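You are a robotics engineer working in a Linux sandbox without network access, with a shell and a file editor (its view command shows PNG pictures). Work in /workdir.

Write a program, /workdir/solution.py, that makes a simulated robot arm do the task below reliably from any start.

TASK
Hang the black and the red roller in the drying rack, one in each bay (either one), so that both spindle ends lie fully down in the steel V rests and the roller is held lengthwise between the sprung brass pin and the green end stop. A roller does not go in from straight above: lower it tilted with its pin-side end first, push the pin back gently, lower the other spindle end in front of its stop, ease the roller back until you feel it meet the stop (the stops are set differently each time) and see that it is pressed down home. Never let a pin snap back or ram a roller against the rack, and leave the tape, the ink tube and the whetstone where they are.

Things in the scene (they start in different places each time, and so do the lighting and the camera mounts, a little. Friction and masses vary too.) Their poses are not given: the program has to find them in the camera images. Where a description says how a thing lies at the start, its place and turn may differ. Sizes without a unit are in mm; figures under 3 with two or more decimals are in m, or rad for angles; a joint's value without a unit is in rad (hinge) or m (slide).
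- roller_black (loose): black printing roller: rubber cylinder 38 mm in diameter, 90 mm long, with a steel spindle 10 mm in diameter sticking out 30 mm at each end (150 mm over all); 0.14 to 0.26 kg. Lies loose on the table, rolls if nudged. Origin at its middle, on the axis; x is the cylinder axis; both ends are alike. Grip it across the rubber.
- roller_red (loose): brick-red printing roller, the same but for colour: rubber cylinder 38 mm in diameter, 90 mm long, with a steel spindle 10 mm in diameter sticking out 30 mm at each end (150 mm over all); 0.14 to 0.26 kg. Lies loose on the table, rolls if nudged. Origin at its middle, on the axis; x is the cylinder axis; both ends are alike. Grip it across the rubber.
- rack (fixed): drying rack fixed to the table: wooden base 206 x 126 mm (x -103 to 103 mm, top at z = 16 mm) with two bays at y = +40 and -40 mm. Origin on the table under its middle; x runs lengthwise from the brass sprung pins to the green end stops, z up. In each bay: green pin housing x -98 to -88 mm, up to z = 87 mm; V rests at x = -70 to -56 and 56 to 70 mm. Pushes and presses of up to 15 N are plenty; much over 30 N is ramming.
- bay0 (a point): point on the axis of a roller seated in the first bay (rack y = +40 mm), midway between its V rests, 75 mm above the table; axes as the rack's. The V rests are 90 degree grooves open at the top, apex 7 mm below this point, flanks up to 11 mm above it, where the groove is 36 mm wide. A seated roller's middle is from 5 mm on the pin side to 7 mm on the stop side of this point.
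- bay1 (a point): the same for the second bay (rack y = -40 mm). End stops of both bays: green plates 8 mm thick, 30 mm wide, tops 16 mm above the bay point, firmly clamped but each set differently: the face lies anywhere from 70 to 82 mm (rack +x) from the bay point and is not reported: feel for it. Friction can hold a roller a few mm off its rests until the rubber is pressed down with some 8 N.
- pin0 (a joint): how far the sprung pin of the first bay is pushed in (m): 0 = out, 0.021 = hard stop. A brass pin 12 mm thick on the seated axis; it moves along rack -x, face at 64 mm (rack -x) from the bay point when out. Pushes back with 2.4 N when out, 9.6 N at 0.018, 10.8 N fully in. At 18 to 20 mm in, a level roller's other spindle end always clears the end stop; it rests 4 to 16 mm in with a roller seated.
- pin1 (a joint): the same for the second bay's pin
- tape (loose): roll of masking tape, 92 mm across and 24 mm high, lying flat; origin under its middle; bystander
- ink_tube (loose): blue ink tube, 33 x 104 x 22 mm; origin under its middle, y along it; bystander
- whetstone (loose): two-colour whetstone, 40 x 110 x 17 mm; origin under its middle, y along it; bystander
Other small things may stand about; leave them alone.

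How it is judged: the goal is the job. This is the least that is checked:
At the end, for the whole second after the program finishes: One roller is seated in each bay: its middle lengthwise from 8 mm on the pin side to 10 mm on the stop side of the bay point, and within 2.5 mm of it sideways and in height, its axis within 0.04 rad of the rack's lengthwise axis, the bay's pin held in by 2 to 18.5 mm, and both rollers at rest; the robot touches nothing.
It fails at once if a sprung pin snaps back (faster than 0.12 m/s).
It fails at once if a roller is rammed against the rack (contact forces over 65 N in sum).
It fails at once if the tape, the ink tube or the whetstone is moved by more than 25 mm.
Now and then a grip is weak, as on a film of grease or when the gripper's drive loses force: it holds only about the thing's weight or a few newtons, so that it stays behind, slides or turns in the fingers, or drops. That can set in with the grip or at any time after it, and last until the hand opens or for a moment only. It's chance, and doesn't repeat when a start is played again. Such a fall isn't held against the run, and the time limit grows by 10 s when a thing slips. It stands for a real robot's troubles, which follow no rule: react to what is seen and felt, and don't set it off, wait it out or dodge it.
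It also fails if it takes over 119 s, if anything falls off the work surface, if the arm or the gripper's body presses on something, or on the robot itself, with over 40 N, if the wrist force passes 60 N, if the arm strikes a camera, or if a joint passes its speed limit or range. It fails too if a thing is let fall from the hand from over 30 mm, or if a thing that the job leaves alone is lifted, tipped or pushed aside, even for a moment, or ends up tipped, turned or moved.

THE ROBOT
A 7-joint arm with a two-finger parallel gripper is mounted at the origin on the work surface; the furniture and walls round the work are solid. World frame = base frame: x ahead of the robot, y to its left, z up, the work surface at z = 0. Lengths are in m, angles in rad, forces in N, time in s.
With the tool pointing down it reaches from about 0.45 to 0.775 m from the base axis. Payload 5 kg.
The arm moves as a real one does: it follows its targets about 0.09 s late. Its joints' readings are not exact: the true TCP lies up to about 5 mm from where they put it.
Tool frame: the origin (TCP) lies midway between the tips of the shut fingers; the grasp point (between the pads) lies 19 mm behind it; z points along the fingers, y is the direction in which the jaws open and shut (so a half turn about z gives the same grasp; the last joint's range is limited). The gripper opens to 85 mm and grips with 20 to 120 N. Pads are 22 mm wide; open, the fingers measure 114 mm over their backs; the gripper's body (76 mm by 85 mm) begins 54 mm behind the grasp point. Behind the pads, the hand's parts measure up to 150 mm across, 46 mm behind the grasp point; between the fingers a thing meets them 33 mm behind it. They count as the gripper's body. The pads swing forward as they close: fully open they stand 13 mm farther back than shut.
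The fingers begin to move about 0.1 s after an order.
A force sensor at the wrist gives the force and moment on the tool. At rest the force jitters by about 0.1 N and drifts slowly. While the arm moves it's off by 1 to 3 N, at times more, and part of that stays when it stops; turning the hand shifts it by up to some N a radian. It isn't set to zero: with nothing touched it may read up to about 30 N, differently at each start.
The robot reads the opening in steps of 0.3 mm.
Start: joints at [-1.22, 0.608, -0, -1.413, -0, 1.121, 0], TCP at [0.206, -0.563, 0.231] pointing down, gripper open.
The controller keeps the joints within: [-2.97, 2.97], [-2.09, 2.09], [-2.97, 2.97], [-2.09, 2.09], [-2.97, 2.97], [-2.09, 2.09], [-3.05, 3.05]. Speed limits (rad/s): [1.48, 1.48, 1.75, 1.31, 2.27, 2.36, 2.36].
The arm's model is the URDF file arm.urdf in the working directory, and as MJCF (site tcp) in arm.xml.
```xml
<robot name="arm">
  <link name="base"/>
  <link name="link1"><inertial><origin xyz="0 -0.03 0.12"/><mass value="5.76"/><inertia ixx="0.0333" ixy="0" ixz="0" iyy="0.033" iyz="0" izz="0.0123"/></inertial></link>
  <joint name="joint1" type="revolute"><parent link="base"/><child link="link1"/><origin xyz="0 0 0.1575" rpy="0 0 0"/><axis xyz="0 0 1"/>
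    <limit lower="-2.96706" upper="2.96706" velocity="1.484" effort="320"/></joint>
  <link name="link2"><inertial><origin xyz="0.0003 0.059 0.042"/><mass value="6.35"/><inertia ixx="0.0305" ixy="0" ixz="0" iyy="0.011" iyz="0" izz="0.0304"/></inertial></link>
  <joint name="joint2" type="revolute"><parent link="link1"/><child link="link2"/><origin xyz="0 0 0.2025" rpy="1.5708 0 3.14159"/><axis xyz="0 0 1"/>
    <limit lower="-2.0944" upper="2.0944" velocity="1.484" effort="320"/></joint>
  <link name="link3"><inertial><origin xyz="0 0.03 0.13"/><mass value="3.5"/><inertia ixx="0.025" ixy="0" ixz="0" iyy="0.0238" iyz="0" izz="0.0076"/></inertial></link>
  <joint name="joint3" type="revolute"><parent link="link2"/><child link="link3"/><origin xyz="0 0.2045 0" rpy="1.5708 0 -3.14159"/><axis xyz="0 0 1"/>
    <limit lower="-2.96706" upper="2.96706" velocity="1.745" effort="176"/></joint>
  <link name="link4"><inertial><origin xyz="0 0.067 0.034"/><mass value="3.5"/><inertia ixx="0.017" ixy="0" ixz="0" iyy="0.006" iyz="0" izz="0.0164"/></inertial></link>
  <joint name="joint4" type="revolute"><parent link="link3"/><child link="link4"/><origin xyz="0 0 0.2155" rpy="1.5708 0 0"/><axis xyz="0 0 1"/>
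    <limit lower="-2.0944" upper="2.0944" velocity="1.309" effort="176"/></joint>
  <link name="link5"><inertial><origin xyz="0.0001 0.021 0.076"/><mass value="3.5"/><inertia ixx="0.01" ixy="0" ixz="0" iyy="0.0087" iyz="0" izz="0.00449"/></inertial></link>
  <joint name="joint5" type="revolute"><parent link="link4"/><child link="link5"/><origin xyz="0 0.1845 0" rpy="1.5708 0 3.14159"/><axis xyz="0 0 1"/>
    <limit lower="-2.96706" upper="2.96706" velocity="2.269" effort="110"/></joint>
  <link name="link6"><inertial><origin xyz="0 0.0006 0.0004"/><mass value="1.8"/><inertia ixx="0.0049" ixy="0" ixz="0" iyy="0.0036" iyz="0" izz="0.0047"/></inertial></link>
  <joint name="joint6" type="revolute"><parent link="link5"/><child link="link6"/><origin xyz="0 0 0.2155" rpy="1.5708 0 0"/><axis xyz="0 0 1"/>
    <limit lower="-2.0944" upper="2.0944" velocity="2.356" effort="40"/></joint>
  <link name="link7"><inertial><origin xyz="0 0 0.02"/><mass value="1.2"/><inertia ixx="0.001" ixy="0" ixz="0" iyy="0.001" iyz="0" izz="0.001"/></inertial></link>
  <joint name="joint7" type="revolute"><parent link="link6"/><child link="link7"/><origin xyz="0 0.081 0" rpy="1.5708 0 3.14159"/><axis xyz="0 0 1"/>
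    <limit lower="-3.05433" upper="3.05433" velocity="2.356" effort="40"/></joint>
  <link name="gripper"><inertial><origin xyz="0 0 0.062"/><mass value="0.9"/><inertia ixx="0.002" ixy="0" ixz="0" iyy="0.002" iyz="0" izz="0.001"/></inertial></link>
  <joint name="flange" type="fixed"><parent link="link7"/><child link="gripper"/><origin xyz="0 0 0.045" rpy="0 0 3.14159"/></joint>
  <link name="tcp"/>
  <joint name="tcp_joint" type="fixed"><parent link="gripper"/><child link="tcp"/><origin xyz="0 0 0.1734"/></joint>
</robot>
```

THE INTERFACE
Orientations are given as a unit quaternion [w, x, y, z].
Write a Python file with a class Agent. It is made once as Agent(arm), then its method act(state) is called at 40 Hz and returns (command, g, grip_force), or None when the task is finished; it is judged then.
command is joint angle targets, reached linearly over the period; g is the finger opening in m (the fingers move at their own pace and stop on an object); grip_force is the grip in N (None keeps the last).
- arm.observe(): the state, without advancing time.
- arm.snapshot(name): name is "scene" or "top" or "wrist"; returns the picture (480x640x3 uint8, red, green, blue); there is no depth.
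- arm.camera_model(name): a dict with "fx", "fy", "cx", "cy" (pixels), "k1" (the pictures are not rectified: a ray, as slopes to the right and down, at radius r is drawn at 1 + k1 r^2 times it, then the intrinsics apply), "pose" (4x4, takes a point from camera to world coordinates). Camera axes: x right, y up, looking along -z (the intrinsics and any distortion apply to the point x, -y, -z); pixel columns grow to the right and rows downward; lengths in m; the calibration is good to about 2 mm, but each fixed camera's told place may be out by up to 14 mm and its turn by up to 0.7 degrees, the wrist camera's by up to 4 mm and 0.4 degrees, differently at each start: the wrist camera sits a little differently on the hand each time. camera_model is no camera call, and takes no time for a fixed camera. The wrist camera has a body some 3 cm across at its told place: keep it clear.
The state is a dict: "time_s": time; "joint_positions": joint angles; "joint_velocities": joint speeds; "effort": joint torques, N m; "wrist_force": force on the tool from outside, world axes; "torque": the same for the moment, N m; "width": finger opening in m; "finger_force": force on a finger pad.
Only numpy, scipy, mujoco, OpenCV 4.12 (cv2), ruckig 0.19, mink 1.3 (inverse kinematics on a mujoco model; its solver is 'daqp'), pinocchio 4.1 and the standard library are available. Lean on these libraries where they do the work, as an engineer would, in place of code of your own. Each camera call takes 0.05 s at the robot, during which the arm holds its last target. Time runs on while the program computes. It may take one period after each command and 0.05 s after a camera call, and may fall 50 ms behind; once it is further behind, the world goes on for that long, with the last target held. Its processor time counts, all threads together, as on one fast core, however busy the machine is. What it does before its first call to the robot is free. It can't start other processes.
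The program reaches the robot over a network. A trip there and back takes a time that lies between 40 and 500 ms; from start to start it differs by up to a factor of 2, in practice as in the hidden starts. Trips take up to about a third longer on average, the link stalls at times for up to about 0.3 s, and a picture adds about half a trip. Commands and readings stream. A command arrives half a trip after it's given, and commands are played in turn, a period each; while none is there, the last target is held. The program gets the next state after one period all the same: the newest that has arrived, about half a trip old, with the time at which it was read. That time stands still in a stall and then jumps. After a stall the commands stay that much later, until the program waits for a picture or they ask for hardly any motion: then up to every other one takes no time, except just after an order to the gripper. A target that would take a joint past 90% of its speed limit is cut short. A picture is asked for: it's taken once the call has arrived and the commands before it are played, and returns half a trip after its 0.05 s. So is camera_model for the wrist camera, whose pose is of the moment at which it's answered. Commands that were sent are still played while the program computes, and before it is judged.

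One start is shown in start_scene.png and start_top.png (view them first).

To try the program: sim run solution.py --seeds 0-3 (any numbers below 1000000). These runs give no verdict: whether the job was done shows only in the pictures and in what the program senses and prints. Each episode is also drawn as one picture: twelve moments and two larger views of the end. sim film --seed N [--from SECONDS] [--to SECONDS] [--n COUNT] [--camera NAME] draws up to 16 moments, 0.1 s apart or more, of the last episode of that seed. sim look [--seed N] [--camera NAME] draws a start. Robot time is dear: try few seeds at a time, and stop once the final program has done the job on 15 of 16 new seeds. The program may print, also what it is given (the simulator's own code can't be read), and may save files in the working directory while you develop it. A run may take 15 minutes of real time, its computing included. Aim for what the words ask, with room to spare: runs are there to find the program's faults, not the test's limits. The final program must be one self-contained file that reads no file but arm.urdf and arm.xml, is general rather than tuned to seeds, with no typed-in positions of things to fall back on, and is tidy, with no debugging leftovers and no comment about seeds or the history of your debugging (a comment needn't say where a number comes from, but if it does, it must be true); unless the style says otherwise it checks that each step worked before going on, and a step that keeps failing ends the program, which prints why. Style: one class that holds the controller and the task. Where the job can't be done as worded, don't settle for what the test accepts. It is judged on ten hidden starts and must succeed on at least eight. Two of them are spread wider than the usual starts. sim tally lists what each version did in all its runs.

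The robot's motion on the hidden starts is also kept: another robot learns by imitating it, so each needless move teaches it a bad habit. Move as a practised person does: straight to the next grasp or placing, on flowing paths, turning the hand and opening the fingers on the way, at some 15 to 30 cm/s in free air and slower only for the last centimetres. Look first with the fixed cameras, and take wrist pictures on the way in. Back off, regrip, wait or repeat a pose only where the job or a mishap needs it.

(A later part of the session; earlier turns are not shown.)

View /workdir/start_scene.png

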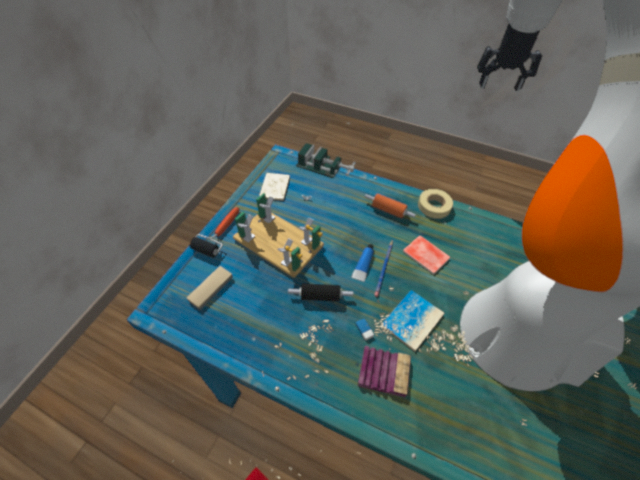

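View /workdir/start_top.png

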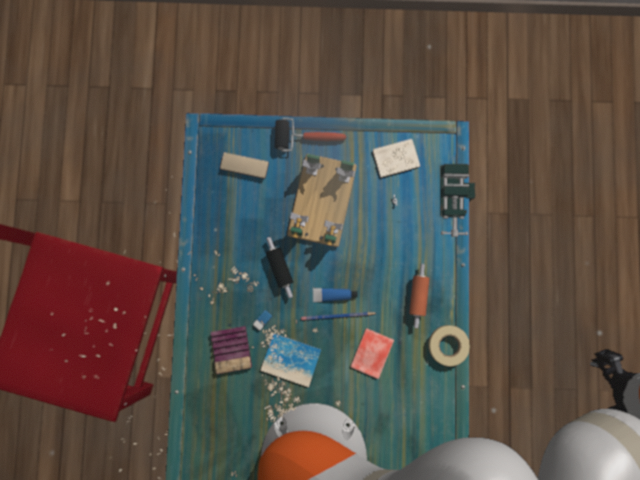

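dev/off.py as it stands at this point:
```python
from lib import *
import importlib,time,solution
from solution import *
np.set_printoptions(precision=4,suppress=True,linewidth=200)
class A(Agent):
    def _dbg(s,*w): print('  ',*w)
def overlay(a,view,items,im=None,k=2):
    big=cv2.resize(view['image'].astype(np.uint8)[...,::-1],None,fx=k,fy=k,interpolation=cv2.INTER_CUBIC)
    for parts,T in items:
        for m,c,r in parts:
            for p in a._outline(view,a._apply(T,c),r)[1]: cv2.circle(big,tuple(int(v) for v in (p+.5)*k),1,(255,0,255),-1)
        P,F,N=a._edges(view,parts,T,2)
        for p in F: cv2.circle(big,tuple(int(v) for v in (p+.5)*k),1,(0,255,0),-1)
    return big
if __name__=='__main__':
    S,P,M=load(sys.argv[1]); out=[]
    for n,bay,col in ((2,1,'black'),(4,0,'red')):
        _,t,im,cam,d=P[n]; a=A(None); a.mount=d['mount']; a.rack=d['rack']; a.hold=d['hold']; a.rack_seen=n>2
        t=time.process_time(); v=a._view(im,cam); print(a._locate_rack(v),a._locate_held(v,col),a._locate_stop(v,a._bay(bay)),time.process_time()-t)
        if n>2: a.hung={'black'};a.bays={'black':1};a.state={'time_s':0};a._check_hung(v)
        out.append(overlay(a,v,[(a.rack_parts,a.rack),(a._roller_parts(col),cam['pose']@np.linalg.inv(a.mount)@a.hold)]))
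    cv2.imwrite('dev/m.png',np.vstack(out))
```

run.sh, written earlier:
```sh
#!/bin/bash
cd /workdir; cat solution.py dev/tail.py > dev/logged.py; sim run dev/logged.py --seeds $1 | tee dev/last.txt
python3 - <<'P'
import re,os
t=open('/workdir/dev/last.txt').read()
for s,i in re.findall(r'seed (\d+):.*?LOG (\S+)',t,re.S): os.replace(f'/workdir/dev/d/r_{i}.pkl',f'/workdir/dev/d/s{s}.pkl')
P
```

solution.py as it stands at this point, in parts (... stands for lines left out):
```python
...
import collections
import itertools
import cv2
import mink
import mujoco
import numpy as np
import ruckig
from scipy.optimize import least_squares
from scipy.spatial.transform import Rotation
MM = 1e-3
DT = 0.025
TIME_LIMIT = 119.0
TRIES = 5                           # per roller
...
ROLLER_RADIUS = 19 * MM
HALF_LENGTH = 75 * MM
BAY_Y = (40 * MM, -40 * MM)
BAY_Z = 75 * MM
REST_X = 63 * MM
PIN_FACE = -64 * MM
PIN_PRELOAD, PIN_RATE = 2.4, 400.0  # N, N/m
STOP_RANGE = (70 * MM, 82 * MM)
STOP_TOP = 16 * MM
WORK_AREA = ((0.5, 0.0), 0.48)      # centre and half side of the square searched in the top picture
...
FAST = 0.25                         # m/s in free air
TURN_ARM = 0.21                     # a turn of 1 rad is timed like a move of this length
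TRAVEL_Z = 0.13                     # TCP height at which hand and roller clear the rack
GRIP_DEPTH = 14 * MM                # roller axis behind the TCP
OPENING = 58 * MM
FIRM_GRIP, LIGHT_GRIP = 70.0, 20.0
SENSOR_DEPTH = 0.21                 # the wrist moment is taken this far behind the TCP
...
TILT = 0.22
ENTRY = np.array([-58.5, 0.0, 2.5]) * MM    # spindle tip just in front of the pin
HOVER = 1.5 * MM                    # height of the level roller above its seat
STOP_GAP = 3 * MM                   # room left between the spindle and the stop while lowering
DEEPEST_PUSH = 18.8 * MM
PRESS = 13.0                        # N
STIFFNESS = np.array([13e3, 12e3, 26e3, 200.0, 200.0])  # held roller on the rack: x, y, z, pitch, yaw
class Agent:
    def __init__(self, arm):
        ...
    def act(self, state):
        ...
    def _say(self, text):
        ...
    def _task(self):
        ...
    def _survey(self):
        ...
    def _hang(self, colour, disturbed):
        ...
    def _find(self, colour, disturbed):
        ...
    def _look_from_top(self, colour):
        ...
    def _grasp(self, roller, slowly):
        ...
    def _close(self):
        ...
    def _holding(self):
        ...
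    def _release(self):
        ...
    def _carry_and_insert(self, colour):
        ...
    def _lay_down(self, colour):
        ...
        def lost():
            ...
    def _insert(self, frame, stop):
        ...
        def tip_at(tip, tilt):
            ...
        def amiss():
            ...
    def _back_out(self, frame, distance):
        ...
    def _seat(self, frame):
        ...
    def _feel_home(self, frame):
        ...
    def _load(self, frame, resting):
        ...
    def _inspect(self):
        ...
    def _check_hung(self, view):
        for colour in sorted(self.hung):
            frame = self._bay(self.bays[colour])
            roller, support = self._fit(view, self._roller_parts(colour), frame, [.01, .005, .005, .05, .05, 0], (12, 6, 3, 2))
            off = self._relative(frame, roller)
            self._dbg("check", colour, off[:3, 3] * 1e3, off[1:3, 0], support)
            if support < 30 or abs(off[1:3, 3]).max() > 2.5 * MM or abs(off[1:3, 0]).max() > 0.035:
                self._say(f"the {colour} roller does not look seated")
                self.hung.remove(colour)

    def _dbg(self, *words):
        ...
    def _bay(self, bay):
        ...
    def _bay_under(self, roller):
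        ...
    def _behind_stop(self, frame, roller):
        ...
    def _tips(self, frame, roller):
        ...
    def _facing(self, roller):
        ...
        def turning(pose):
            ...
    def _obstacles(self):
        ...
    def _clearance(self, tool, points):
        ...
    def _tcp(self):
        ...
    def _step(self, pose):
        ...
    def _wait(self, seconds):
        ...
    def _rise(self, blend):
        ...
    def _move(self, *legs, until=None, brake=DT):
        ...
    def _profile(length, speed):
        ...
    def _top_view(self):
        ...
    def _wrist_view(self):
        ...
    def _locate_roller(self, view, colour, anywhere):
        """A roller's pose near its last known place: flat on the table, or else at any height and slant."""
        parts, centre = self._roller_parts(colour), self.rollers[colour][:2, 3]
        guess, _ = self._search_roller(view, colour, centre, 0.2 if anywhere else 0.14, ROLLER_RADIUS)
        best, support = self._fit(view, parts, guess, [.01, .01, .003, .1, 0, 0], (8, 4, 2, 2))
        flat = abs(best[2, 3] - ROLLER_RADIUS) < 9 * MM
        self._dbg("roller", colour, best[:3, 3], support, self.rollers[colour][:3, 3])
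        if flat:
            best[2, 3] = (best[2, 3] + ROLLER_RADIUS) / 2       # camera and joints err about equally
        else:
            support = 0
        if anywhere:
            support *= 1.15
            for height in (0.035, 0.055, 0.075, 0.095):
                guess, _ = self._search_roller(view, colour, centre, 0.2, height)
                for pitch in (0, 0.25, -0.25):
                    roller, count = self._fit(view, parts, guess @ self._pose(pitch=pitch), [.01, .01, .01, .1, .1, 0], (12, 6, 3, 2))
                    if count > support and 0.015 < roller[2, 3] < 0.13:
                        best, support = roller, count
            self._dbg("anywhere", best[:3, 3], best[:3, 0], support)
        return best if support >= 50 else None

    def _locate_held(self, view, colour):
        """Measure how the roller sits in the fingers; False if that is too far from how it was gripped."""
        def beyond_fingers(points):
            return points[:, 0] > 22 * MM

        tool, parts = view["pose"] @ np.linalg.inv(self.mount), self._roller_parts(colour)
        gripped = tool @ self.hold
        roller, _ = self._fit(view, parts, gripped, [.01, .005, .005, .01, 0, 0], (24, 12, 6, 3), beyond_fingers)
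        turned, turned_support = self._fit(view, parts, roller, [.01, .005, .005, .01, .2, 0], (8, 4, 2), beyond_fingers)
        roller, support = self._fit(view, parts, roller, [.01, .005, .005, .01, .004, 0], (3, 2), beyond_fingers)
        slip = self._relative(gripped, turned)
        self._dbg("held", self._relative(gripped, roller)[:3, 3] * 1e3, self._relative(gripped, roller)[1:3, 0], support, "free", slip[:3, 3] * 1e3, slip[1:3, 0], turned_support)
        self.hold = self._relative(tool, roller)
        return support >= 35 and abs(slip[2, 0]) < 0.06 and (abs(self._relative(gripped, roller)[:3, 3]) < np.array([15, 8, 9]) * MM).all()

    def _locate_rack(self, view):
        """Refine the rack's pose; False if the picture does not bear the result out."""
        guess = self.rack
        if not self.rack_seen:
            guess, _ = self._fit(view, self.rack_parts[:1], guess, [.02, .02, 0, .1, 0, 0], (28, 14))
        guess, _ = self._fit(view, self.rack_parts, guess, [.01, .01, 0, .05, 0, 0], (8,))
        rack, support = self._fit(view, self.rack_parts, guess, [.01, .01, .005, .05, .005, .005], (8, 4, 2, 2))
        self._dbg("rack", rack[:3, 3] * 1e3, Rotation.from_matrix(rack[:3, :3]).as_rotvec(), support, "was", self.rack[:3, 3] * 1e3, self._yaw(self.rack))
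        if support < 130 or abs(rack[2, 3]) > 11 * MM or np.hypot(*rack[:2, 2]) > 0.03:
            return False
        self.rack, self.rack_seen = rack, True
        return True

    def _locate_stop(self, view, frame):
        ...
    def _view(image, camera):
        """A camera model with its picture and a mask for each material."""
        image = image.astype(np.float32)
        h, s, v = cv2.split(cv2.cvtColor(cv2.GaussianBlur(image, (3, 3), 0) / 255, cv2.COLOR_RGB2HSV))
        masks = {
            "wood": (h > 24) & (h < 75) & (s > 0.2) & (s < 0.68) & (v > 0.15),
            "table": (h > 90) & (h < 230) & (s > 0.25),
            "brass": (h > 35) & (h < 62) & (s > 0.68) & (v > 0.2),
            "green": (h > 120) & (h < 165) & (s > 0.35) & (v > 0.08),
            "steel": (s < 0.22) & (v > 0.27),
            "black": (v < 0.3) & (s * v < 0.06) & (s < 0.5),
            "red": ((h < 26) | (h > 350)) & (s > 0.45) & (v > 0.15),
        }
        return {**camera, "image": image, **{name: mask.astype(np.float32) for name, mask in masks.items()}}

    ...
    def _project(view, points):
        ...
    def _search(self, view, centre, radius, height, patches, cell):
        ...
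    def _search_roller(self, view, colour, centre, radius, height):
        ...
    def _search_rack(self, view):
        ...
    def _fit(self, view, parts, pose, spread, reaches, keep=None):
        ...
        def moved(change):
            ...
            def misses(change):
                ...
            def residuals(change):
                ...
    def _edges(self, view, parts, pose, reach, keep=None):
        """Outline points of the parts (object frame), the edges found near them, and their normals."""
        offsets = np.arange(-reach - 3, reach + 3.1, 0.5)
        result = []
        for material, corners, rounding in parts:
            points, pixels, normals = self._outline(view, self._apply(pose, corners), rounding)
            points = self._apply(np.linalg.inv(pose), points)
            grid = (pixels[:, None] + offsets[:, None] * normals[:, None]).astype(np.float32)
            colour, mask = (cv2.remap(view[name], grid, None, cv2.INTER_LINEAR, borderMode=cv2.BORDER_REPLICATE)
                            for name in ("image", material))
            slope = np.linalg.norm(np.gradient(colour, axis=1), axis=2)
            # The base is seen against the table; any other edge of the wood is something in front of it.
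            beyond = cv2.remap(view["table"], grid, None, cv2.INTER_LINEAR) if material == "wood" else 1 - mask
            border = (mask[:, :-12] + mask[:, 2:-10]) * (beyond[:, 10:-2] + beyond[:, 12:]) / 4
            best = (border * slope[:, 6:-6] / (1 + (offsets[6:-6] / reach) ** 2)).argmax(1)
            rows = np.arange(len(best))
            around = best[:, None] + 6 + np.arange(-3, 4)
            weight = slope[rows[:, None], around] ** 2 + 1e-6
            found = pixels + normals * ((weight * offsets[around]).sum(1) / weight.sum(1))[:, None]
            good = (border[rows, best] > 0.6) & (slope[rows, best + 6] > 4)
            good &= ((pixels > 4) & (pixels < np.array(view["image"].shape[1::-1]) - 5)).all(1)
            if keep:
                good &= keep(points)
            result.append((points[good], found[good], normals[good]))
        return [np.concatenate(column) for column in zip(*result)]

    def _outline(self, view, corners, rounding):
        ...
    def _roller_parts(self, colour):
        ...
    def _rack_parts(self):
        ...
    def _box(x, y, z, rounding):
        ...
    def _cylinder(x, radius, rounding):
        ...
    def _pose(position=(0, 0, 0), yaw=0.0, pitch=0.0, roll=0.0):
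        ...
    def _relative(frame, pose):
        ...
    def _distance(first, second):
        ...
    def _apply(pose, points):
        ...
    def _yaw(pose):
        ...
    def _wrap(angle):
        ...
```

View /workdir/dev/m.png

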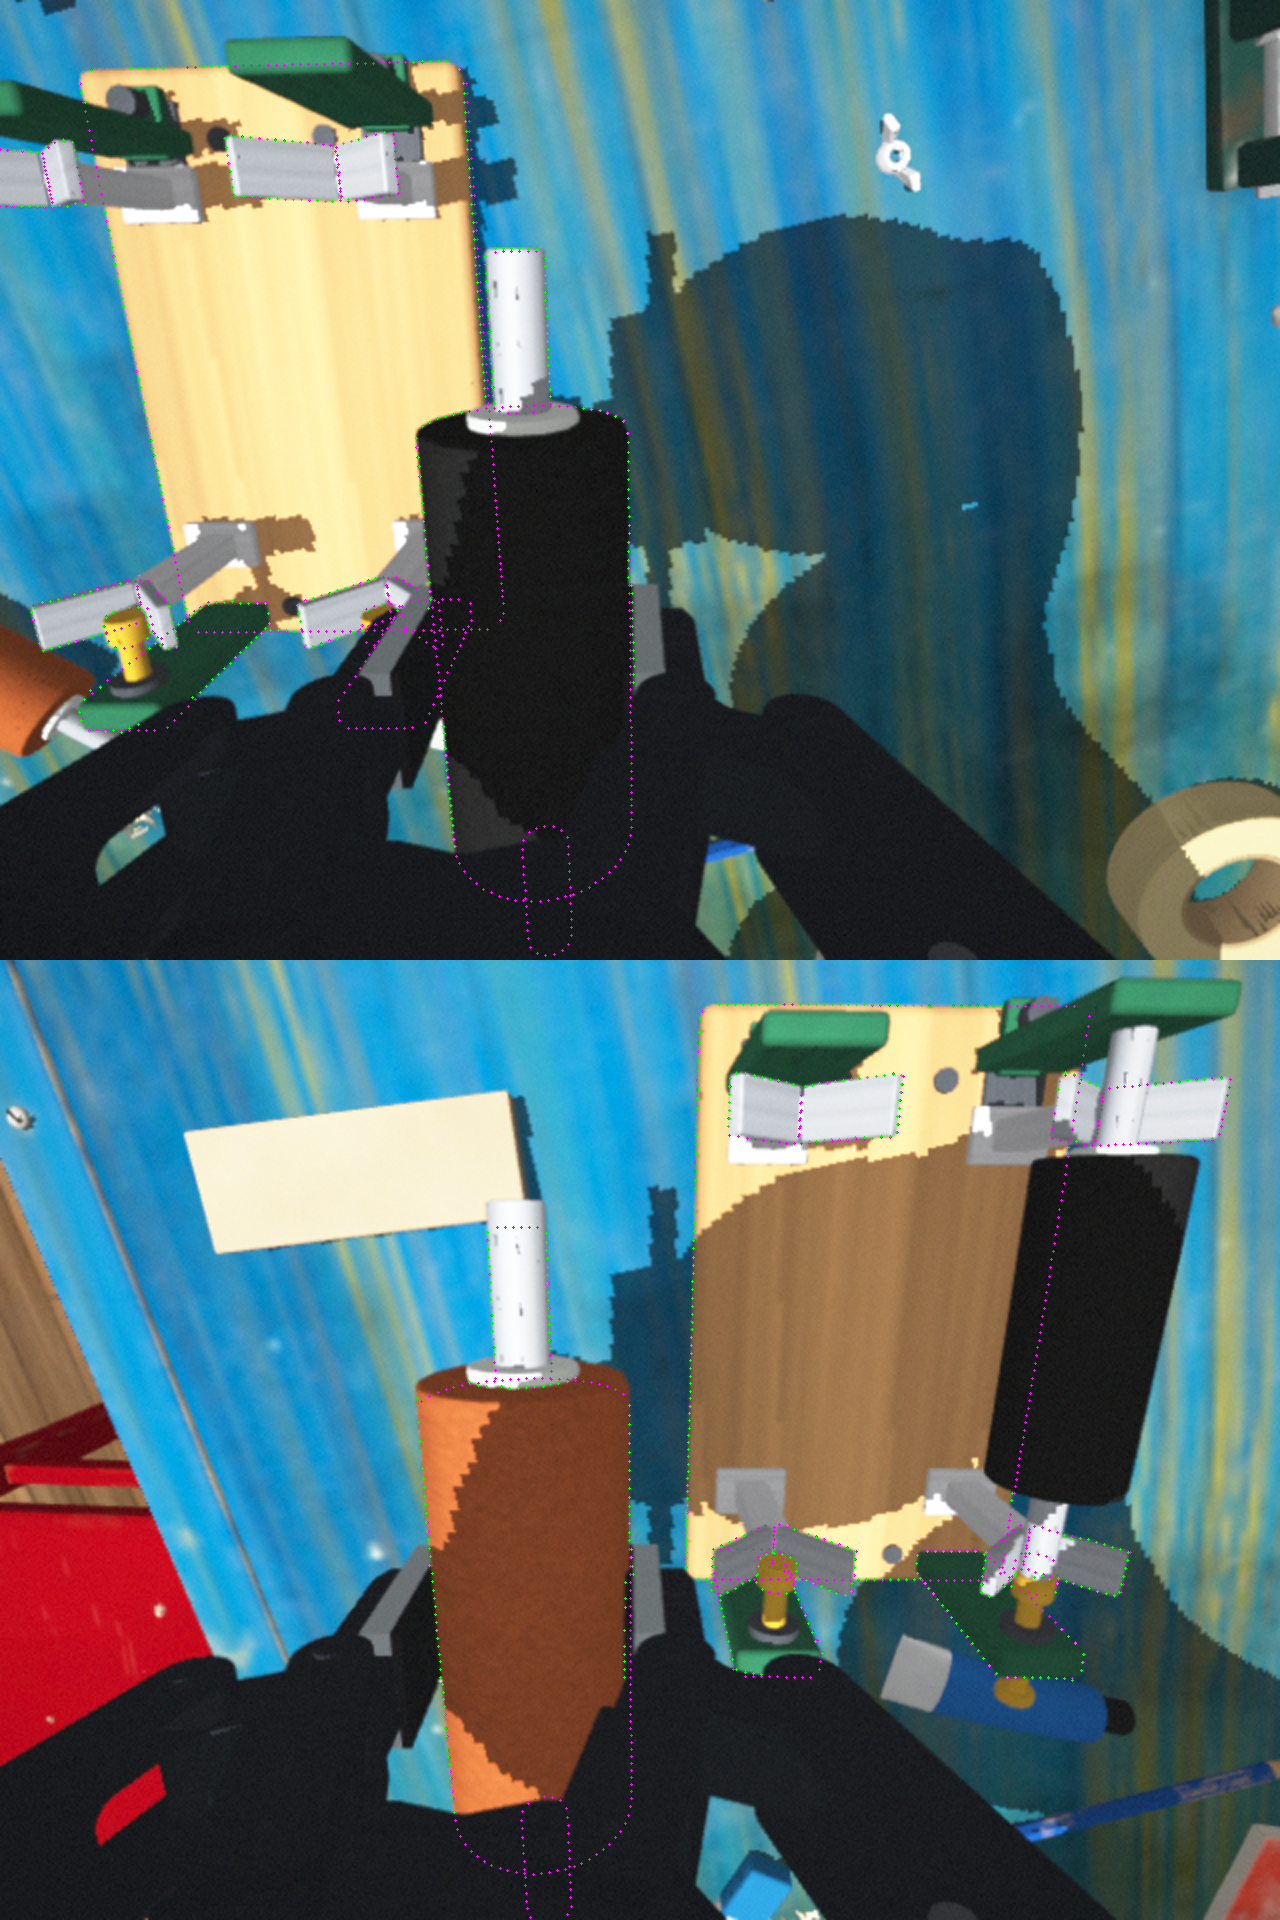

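```bash
cd /workdir; python3 - <<'E'
s=open('solution.py').read()
s=s.replace('''            # The base is seen against the table; any other edge of the wood is something in front of it.
            beyond = cv2.remap(view["table"], grid, None, cv2.INTER_LINEAR) if material == "wood" else 1 - mask
''','''            beyond = cv2.remap(view["beyond"][material], grid, None, cv2.INTER_LINEAR)
''')
s=s.replace('''        return {**camera, "image": image, **{name: mask.astype(np.float32) for name, mask in masks.items()}}
''','''        # What may lie just outside a true outline: the table beyond the base, and no washer or pad beyond rubber.
        beyond = {name: ~mask for name, mask in masks.items()}
        beyond.update(wood=masks["table"], black=~(masks["black"] | masks["steel"]), red=~(masks["red"] | masks["steel"] | masks["black"]))
        return {**camera, "image": image, **{name: mask.astype(np.float32) for name, mask in masks.items()},
                "beyond": {name: mask.astype(np.float32) for name, mask in beyond.items()}}
''')
s=s.replace('''    def _locate_rack(self, view):''','''    def _fit_roller(self, view, colour, pose, spread, reaches):
        """Fit a roller, leaving out the outline of each spindle's root, which a washer surrounds."""
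        def clear_of_washer(points):
            return (abs(points[:, 0]) > 51 * MM) | (np.hypot(points[:, 1], points[:, 2]) > 12 * MM)
        return self._fit(view, self._roller_parts(colour), pose, spread, reaches, clear_of_washer)

    def _locate_rack(self, view):''')
s=s.replace("self._fit(view, parts, guess,","self._fit_roller(view, colour, guess,").replace("self._fit(view, parts, guess @","self._fit_roller(view, colour, guess @").replace("self._fit(view, self._roller_parts(colour), frame,","self._fit_roller(view, colour, frame,")
s=s.replace("parts, centre = self._roller_parts(colour), self.rollers[colour][:2, 3]","centre = self.rollers[colour][:2, 3]")
a=s.index("        def beyond_fingers");b=s.index("    def _fit_roller")
s=s[:a]+'''        def on_end(points):
            return (points[:, 0] > 74.5 * MM) | (abs(points[:, 0] - 45 * MM) < 0.7 * MM)

        tool = view["pose"] @ np.linalg.inv(self.mount)
        gripped = tool @ self.hold
        roller, _ = self._fit_roller(view, colour, gripped, [.01, .005, .005, .01, 0, 0], (32, 16, 8, 4))
        turned, turned_support = self._fit_roller(view, colour, roller, [.01, .005, .005, .01, .2, 0], (8, 4, 2))
        roller, support = self._fit_roller(view, colour, roller, [.01, .005, .005, .01, .004, 0], (3, 2))
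        end_support = len(self._edges(view, self._roller_parts(colour), roller, 2, on_end)[0])
        slip = self._relative(gripped, turned)
        self._dbg("held", self._relative(gripped, roller)[:3, 3] * 1e3, self._relative(gripped, roller)[1:3, 0], support, end_support, "free", slip[:3, 3] * 1e3, slip[1:3, 0], turned_support)
        self.hold = self._relative(tool, roller)
        return support >= 35 and end_support >= 4 and abs(slip[2, 0]) < 0.06 and (abs(self._relative(gripped, roller)[:3, 3]) < np.array([15, 8, 9]) * MM).all()

'''+s[b:]
open('solution.py','w').write(s)
E
python3 dev/off.py 0 && dev/run.sh 0-1
```

```text
   rack [574.1883  39.5598  -0.8675] [ 0.0028  0.0048 -0.2109] 239 was [579.2073  45.5142   0.    ] -0.2249286721539675
   held [-0.9737 -1.228  -1.3281] [ 0.0048 -0.003 ] 85 18 free [-0.7037 -1.4391 -0.6648] [ 0.0105 -0.0265] 92
   stop 82.1157659523634 30 [(70.0, 0), (73.0, 0), (76.3, 4), (82.0, 24), (82.1, 30)]
True True 0.0821157659523634 0.11976854999999997
   rack [575.6981  38.3922  -0.6559] [-0.0063  0.0031 -0.214 ] 326 was [574.1839  39.5736  -0.8845] -0.21080609636379224
   held [ 0.4361 -1.304  -0.7459] [ 0.0023 -0.0022] 88 13 free [ 0.6215 -1.4342 -0.3423] [ 0.0063 -0.0181] 91
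   stop 74.57713754988657 28 [(73.1, 6), (74.6, 28), (74.6, 28), (74.9, 14), (82.0, 0)]
True True 0.07457713754988657 0.11754041999999998
   check black [ 6.8765 -0.6986 -0.0208] [-0.0067  0.0023] 116
seed 0: ran (35.83 s, 0.56 s of it while the program computed)
  peaks (forces smoothed over 0.04 s; joint_speed as a share of its limit): {'wrist_N': 27.76, 'joint_speed': 0.46}
  printed:
    LOG 218719265_1770
      3.8 s: roller black [ 0.4905 -0.1064  0.018 ] 110 [ 0.496 -0.108  0.019]
      8.4 s: rack [574.1512  39.5155  -0.7876] [ 0.0023  0.0049 -0.2103] 225 was [579.1812  45.4906   0.    ] -0.2255
      8.4 s: held [-1.0226 -1.1667 -1.6338] [ 0.0034 -0.0027] 92 18 free [-0.6494 -1.4126 -0.8912] [ 0.0101 -0.0293] 98
      8.4 s: stop 82.0359 26 [(70.0, 0), (73.0, 0), (76.0, 0), (82.0, 25), (82.0, 26)]
     17.3 s: the black roller is pressed home in bay 1
     19.6 s: roller red [0.5011 0.2162 0.0181] 108 [0.5065 0.2256 0.019 ]
     23.7 s: rack [575.4621  38.3465  -0.6669] [-0.005   0.0031 -0.2171] 314 was [574.1512  39.5155  -0.7876] -0.2103
     23.7 s: check black [ 6.9648 -0.6583 -0.4194] [-0.0025 -0.0033] 111
     23.7 s: held [ 0.2992 -1.2696 -1.1201] [ 0.0018 -0.0029] 91 14 free [ 0.4024 -1.4112 -0.6673] [ 0.0059 -0.0196] 91
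     23.7 s: stop 74.5668 25 [(72.6, 8), (74.6, 25), (74.6, 25), (74.7, 19), (82.0, 0)]
     32.7 s: the red roller is pressed home in bay 0
     34.4 s: rack [574.8118  38.7117  -0.6375] [-0.0001  0.0045 -0.2126] 201 was [575.4621  38.3465  -0.6669] -0.2171
     34.4 s: check black [ 6.6228 -0.2359 -1.2133] [0.0016 0.0017] 96
     34.4 s: check red [-0.4113  0.2034 -0.7423] [ 0.0009 -0.0169] 95
     34.4 s: both rollers are seated
seed 1: ran (30.83 s, 0.52 s of it while the program computed)
  peaks (forces smoothed over 0.04 s; joint_speed as a share of its limit): {'wrist_N': 17.28, 'joint_speed': 0.66}
  printed:
    LOG 218719341_1772
      3.3 s: roller black [ 0.4524 -0.2041  0.018 ] 84 [ 0.444 -0.184  0.019]
      6.9 s: rack [565.7907 -16.3559  -2.0228] [-0.0021  0.008   0.1946] 236 was [566.8607 -16.4171   0.    ] 0.1979
      6.9 s: held [ 0.446   3.0535 -1.9761] [-0.0029 -0.0029] 83 10 free [ 0.4093  2.8478 -1.4455] [ 0.0035 -0.0261] 82
      6.9 s: stop 76.3978 19 [(70.0, 0), (73.0, 0), (76.4, 19), (79.0, 3), (83.0, 8)]
     14.6 s: the black roller is pressed home in bay 1
     17.4 s: roller red [0.4768 0.263  0.0178] 90 [0.4724 0.2599 0.019 ]
     21.3 s: rack [567.1942 -16.8342  -1.1629] [-0.0089  0.0054  0.1993] 212 was [565.7907 -16.3559  -2.0228] 0.1946
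     21.3 s: check black [ 1.4347 -1.2916  0.4171] [-0.0066 -0.0111] 68
     21.3 s: held [-0.2073  2.8435 -1.0683] [ 0.0047 -0.0035] 100 19 free [-0.1586  2.7084 -0.6968] [ 0.0089 -0.0193] 103
     21.3 s: stop 78.8049 18 [(70.0, 0), (73.0, 0), (78.8, 17), (78.8, 18), (82.0, 0)]
     27.7 s: the red roller is pressed home in bay 0
     29.4 s: rack [565.8495 -16.8986  -1.3734] [-0.0017  0.0077  0.197 ] 207 was [567.1942 -16.8342  -1.1629] 0.1993
     29.4 s: check black [ 1.1814 -0.8321  0.4481] [-0.0004  0.0065] 65
     29.4 s: check red [ 3.5269 -0.54    0.8832] [ 0.0015 -0.0029] 90
     29.4 s: both rollers are seated
seed 0 drawn, picture: /workdir/pics/film_5_0.png
seed 1 drawn, picture: /workdir/pics/film_5_1.png
2 run
```

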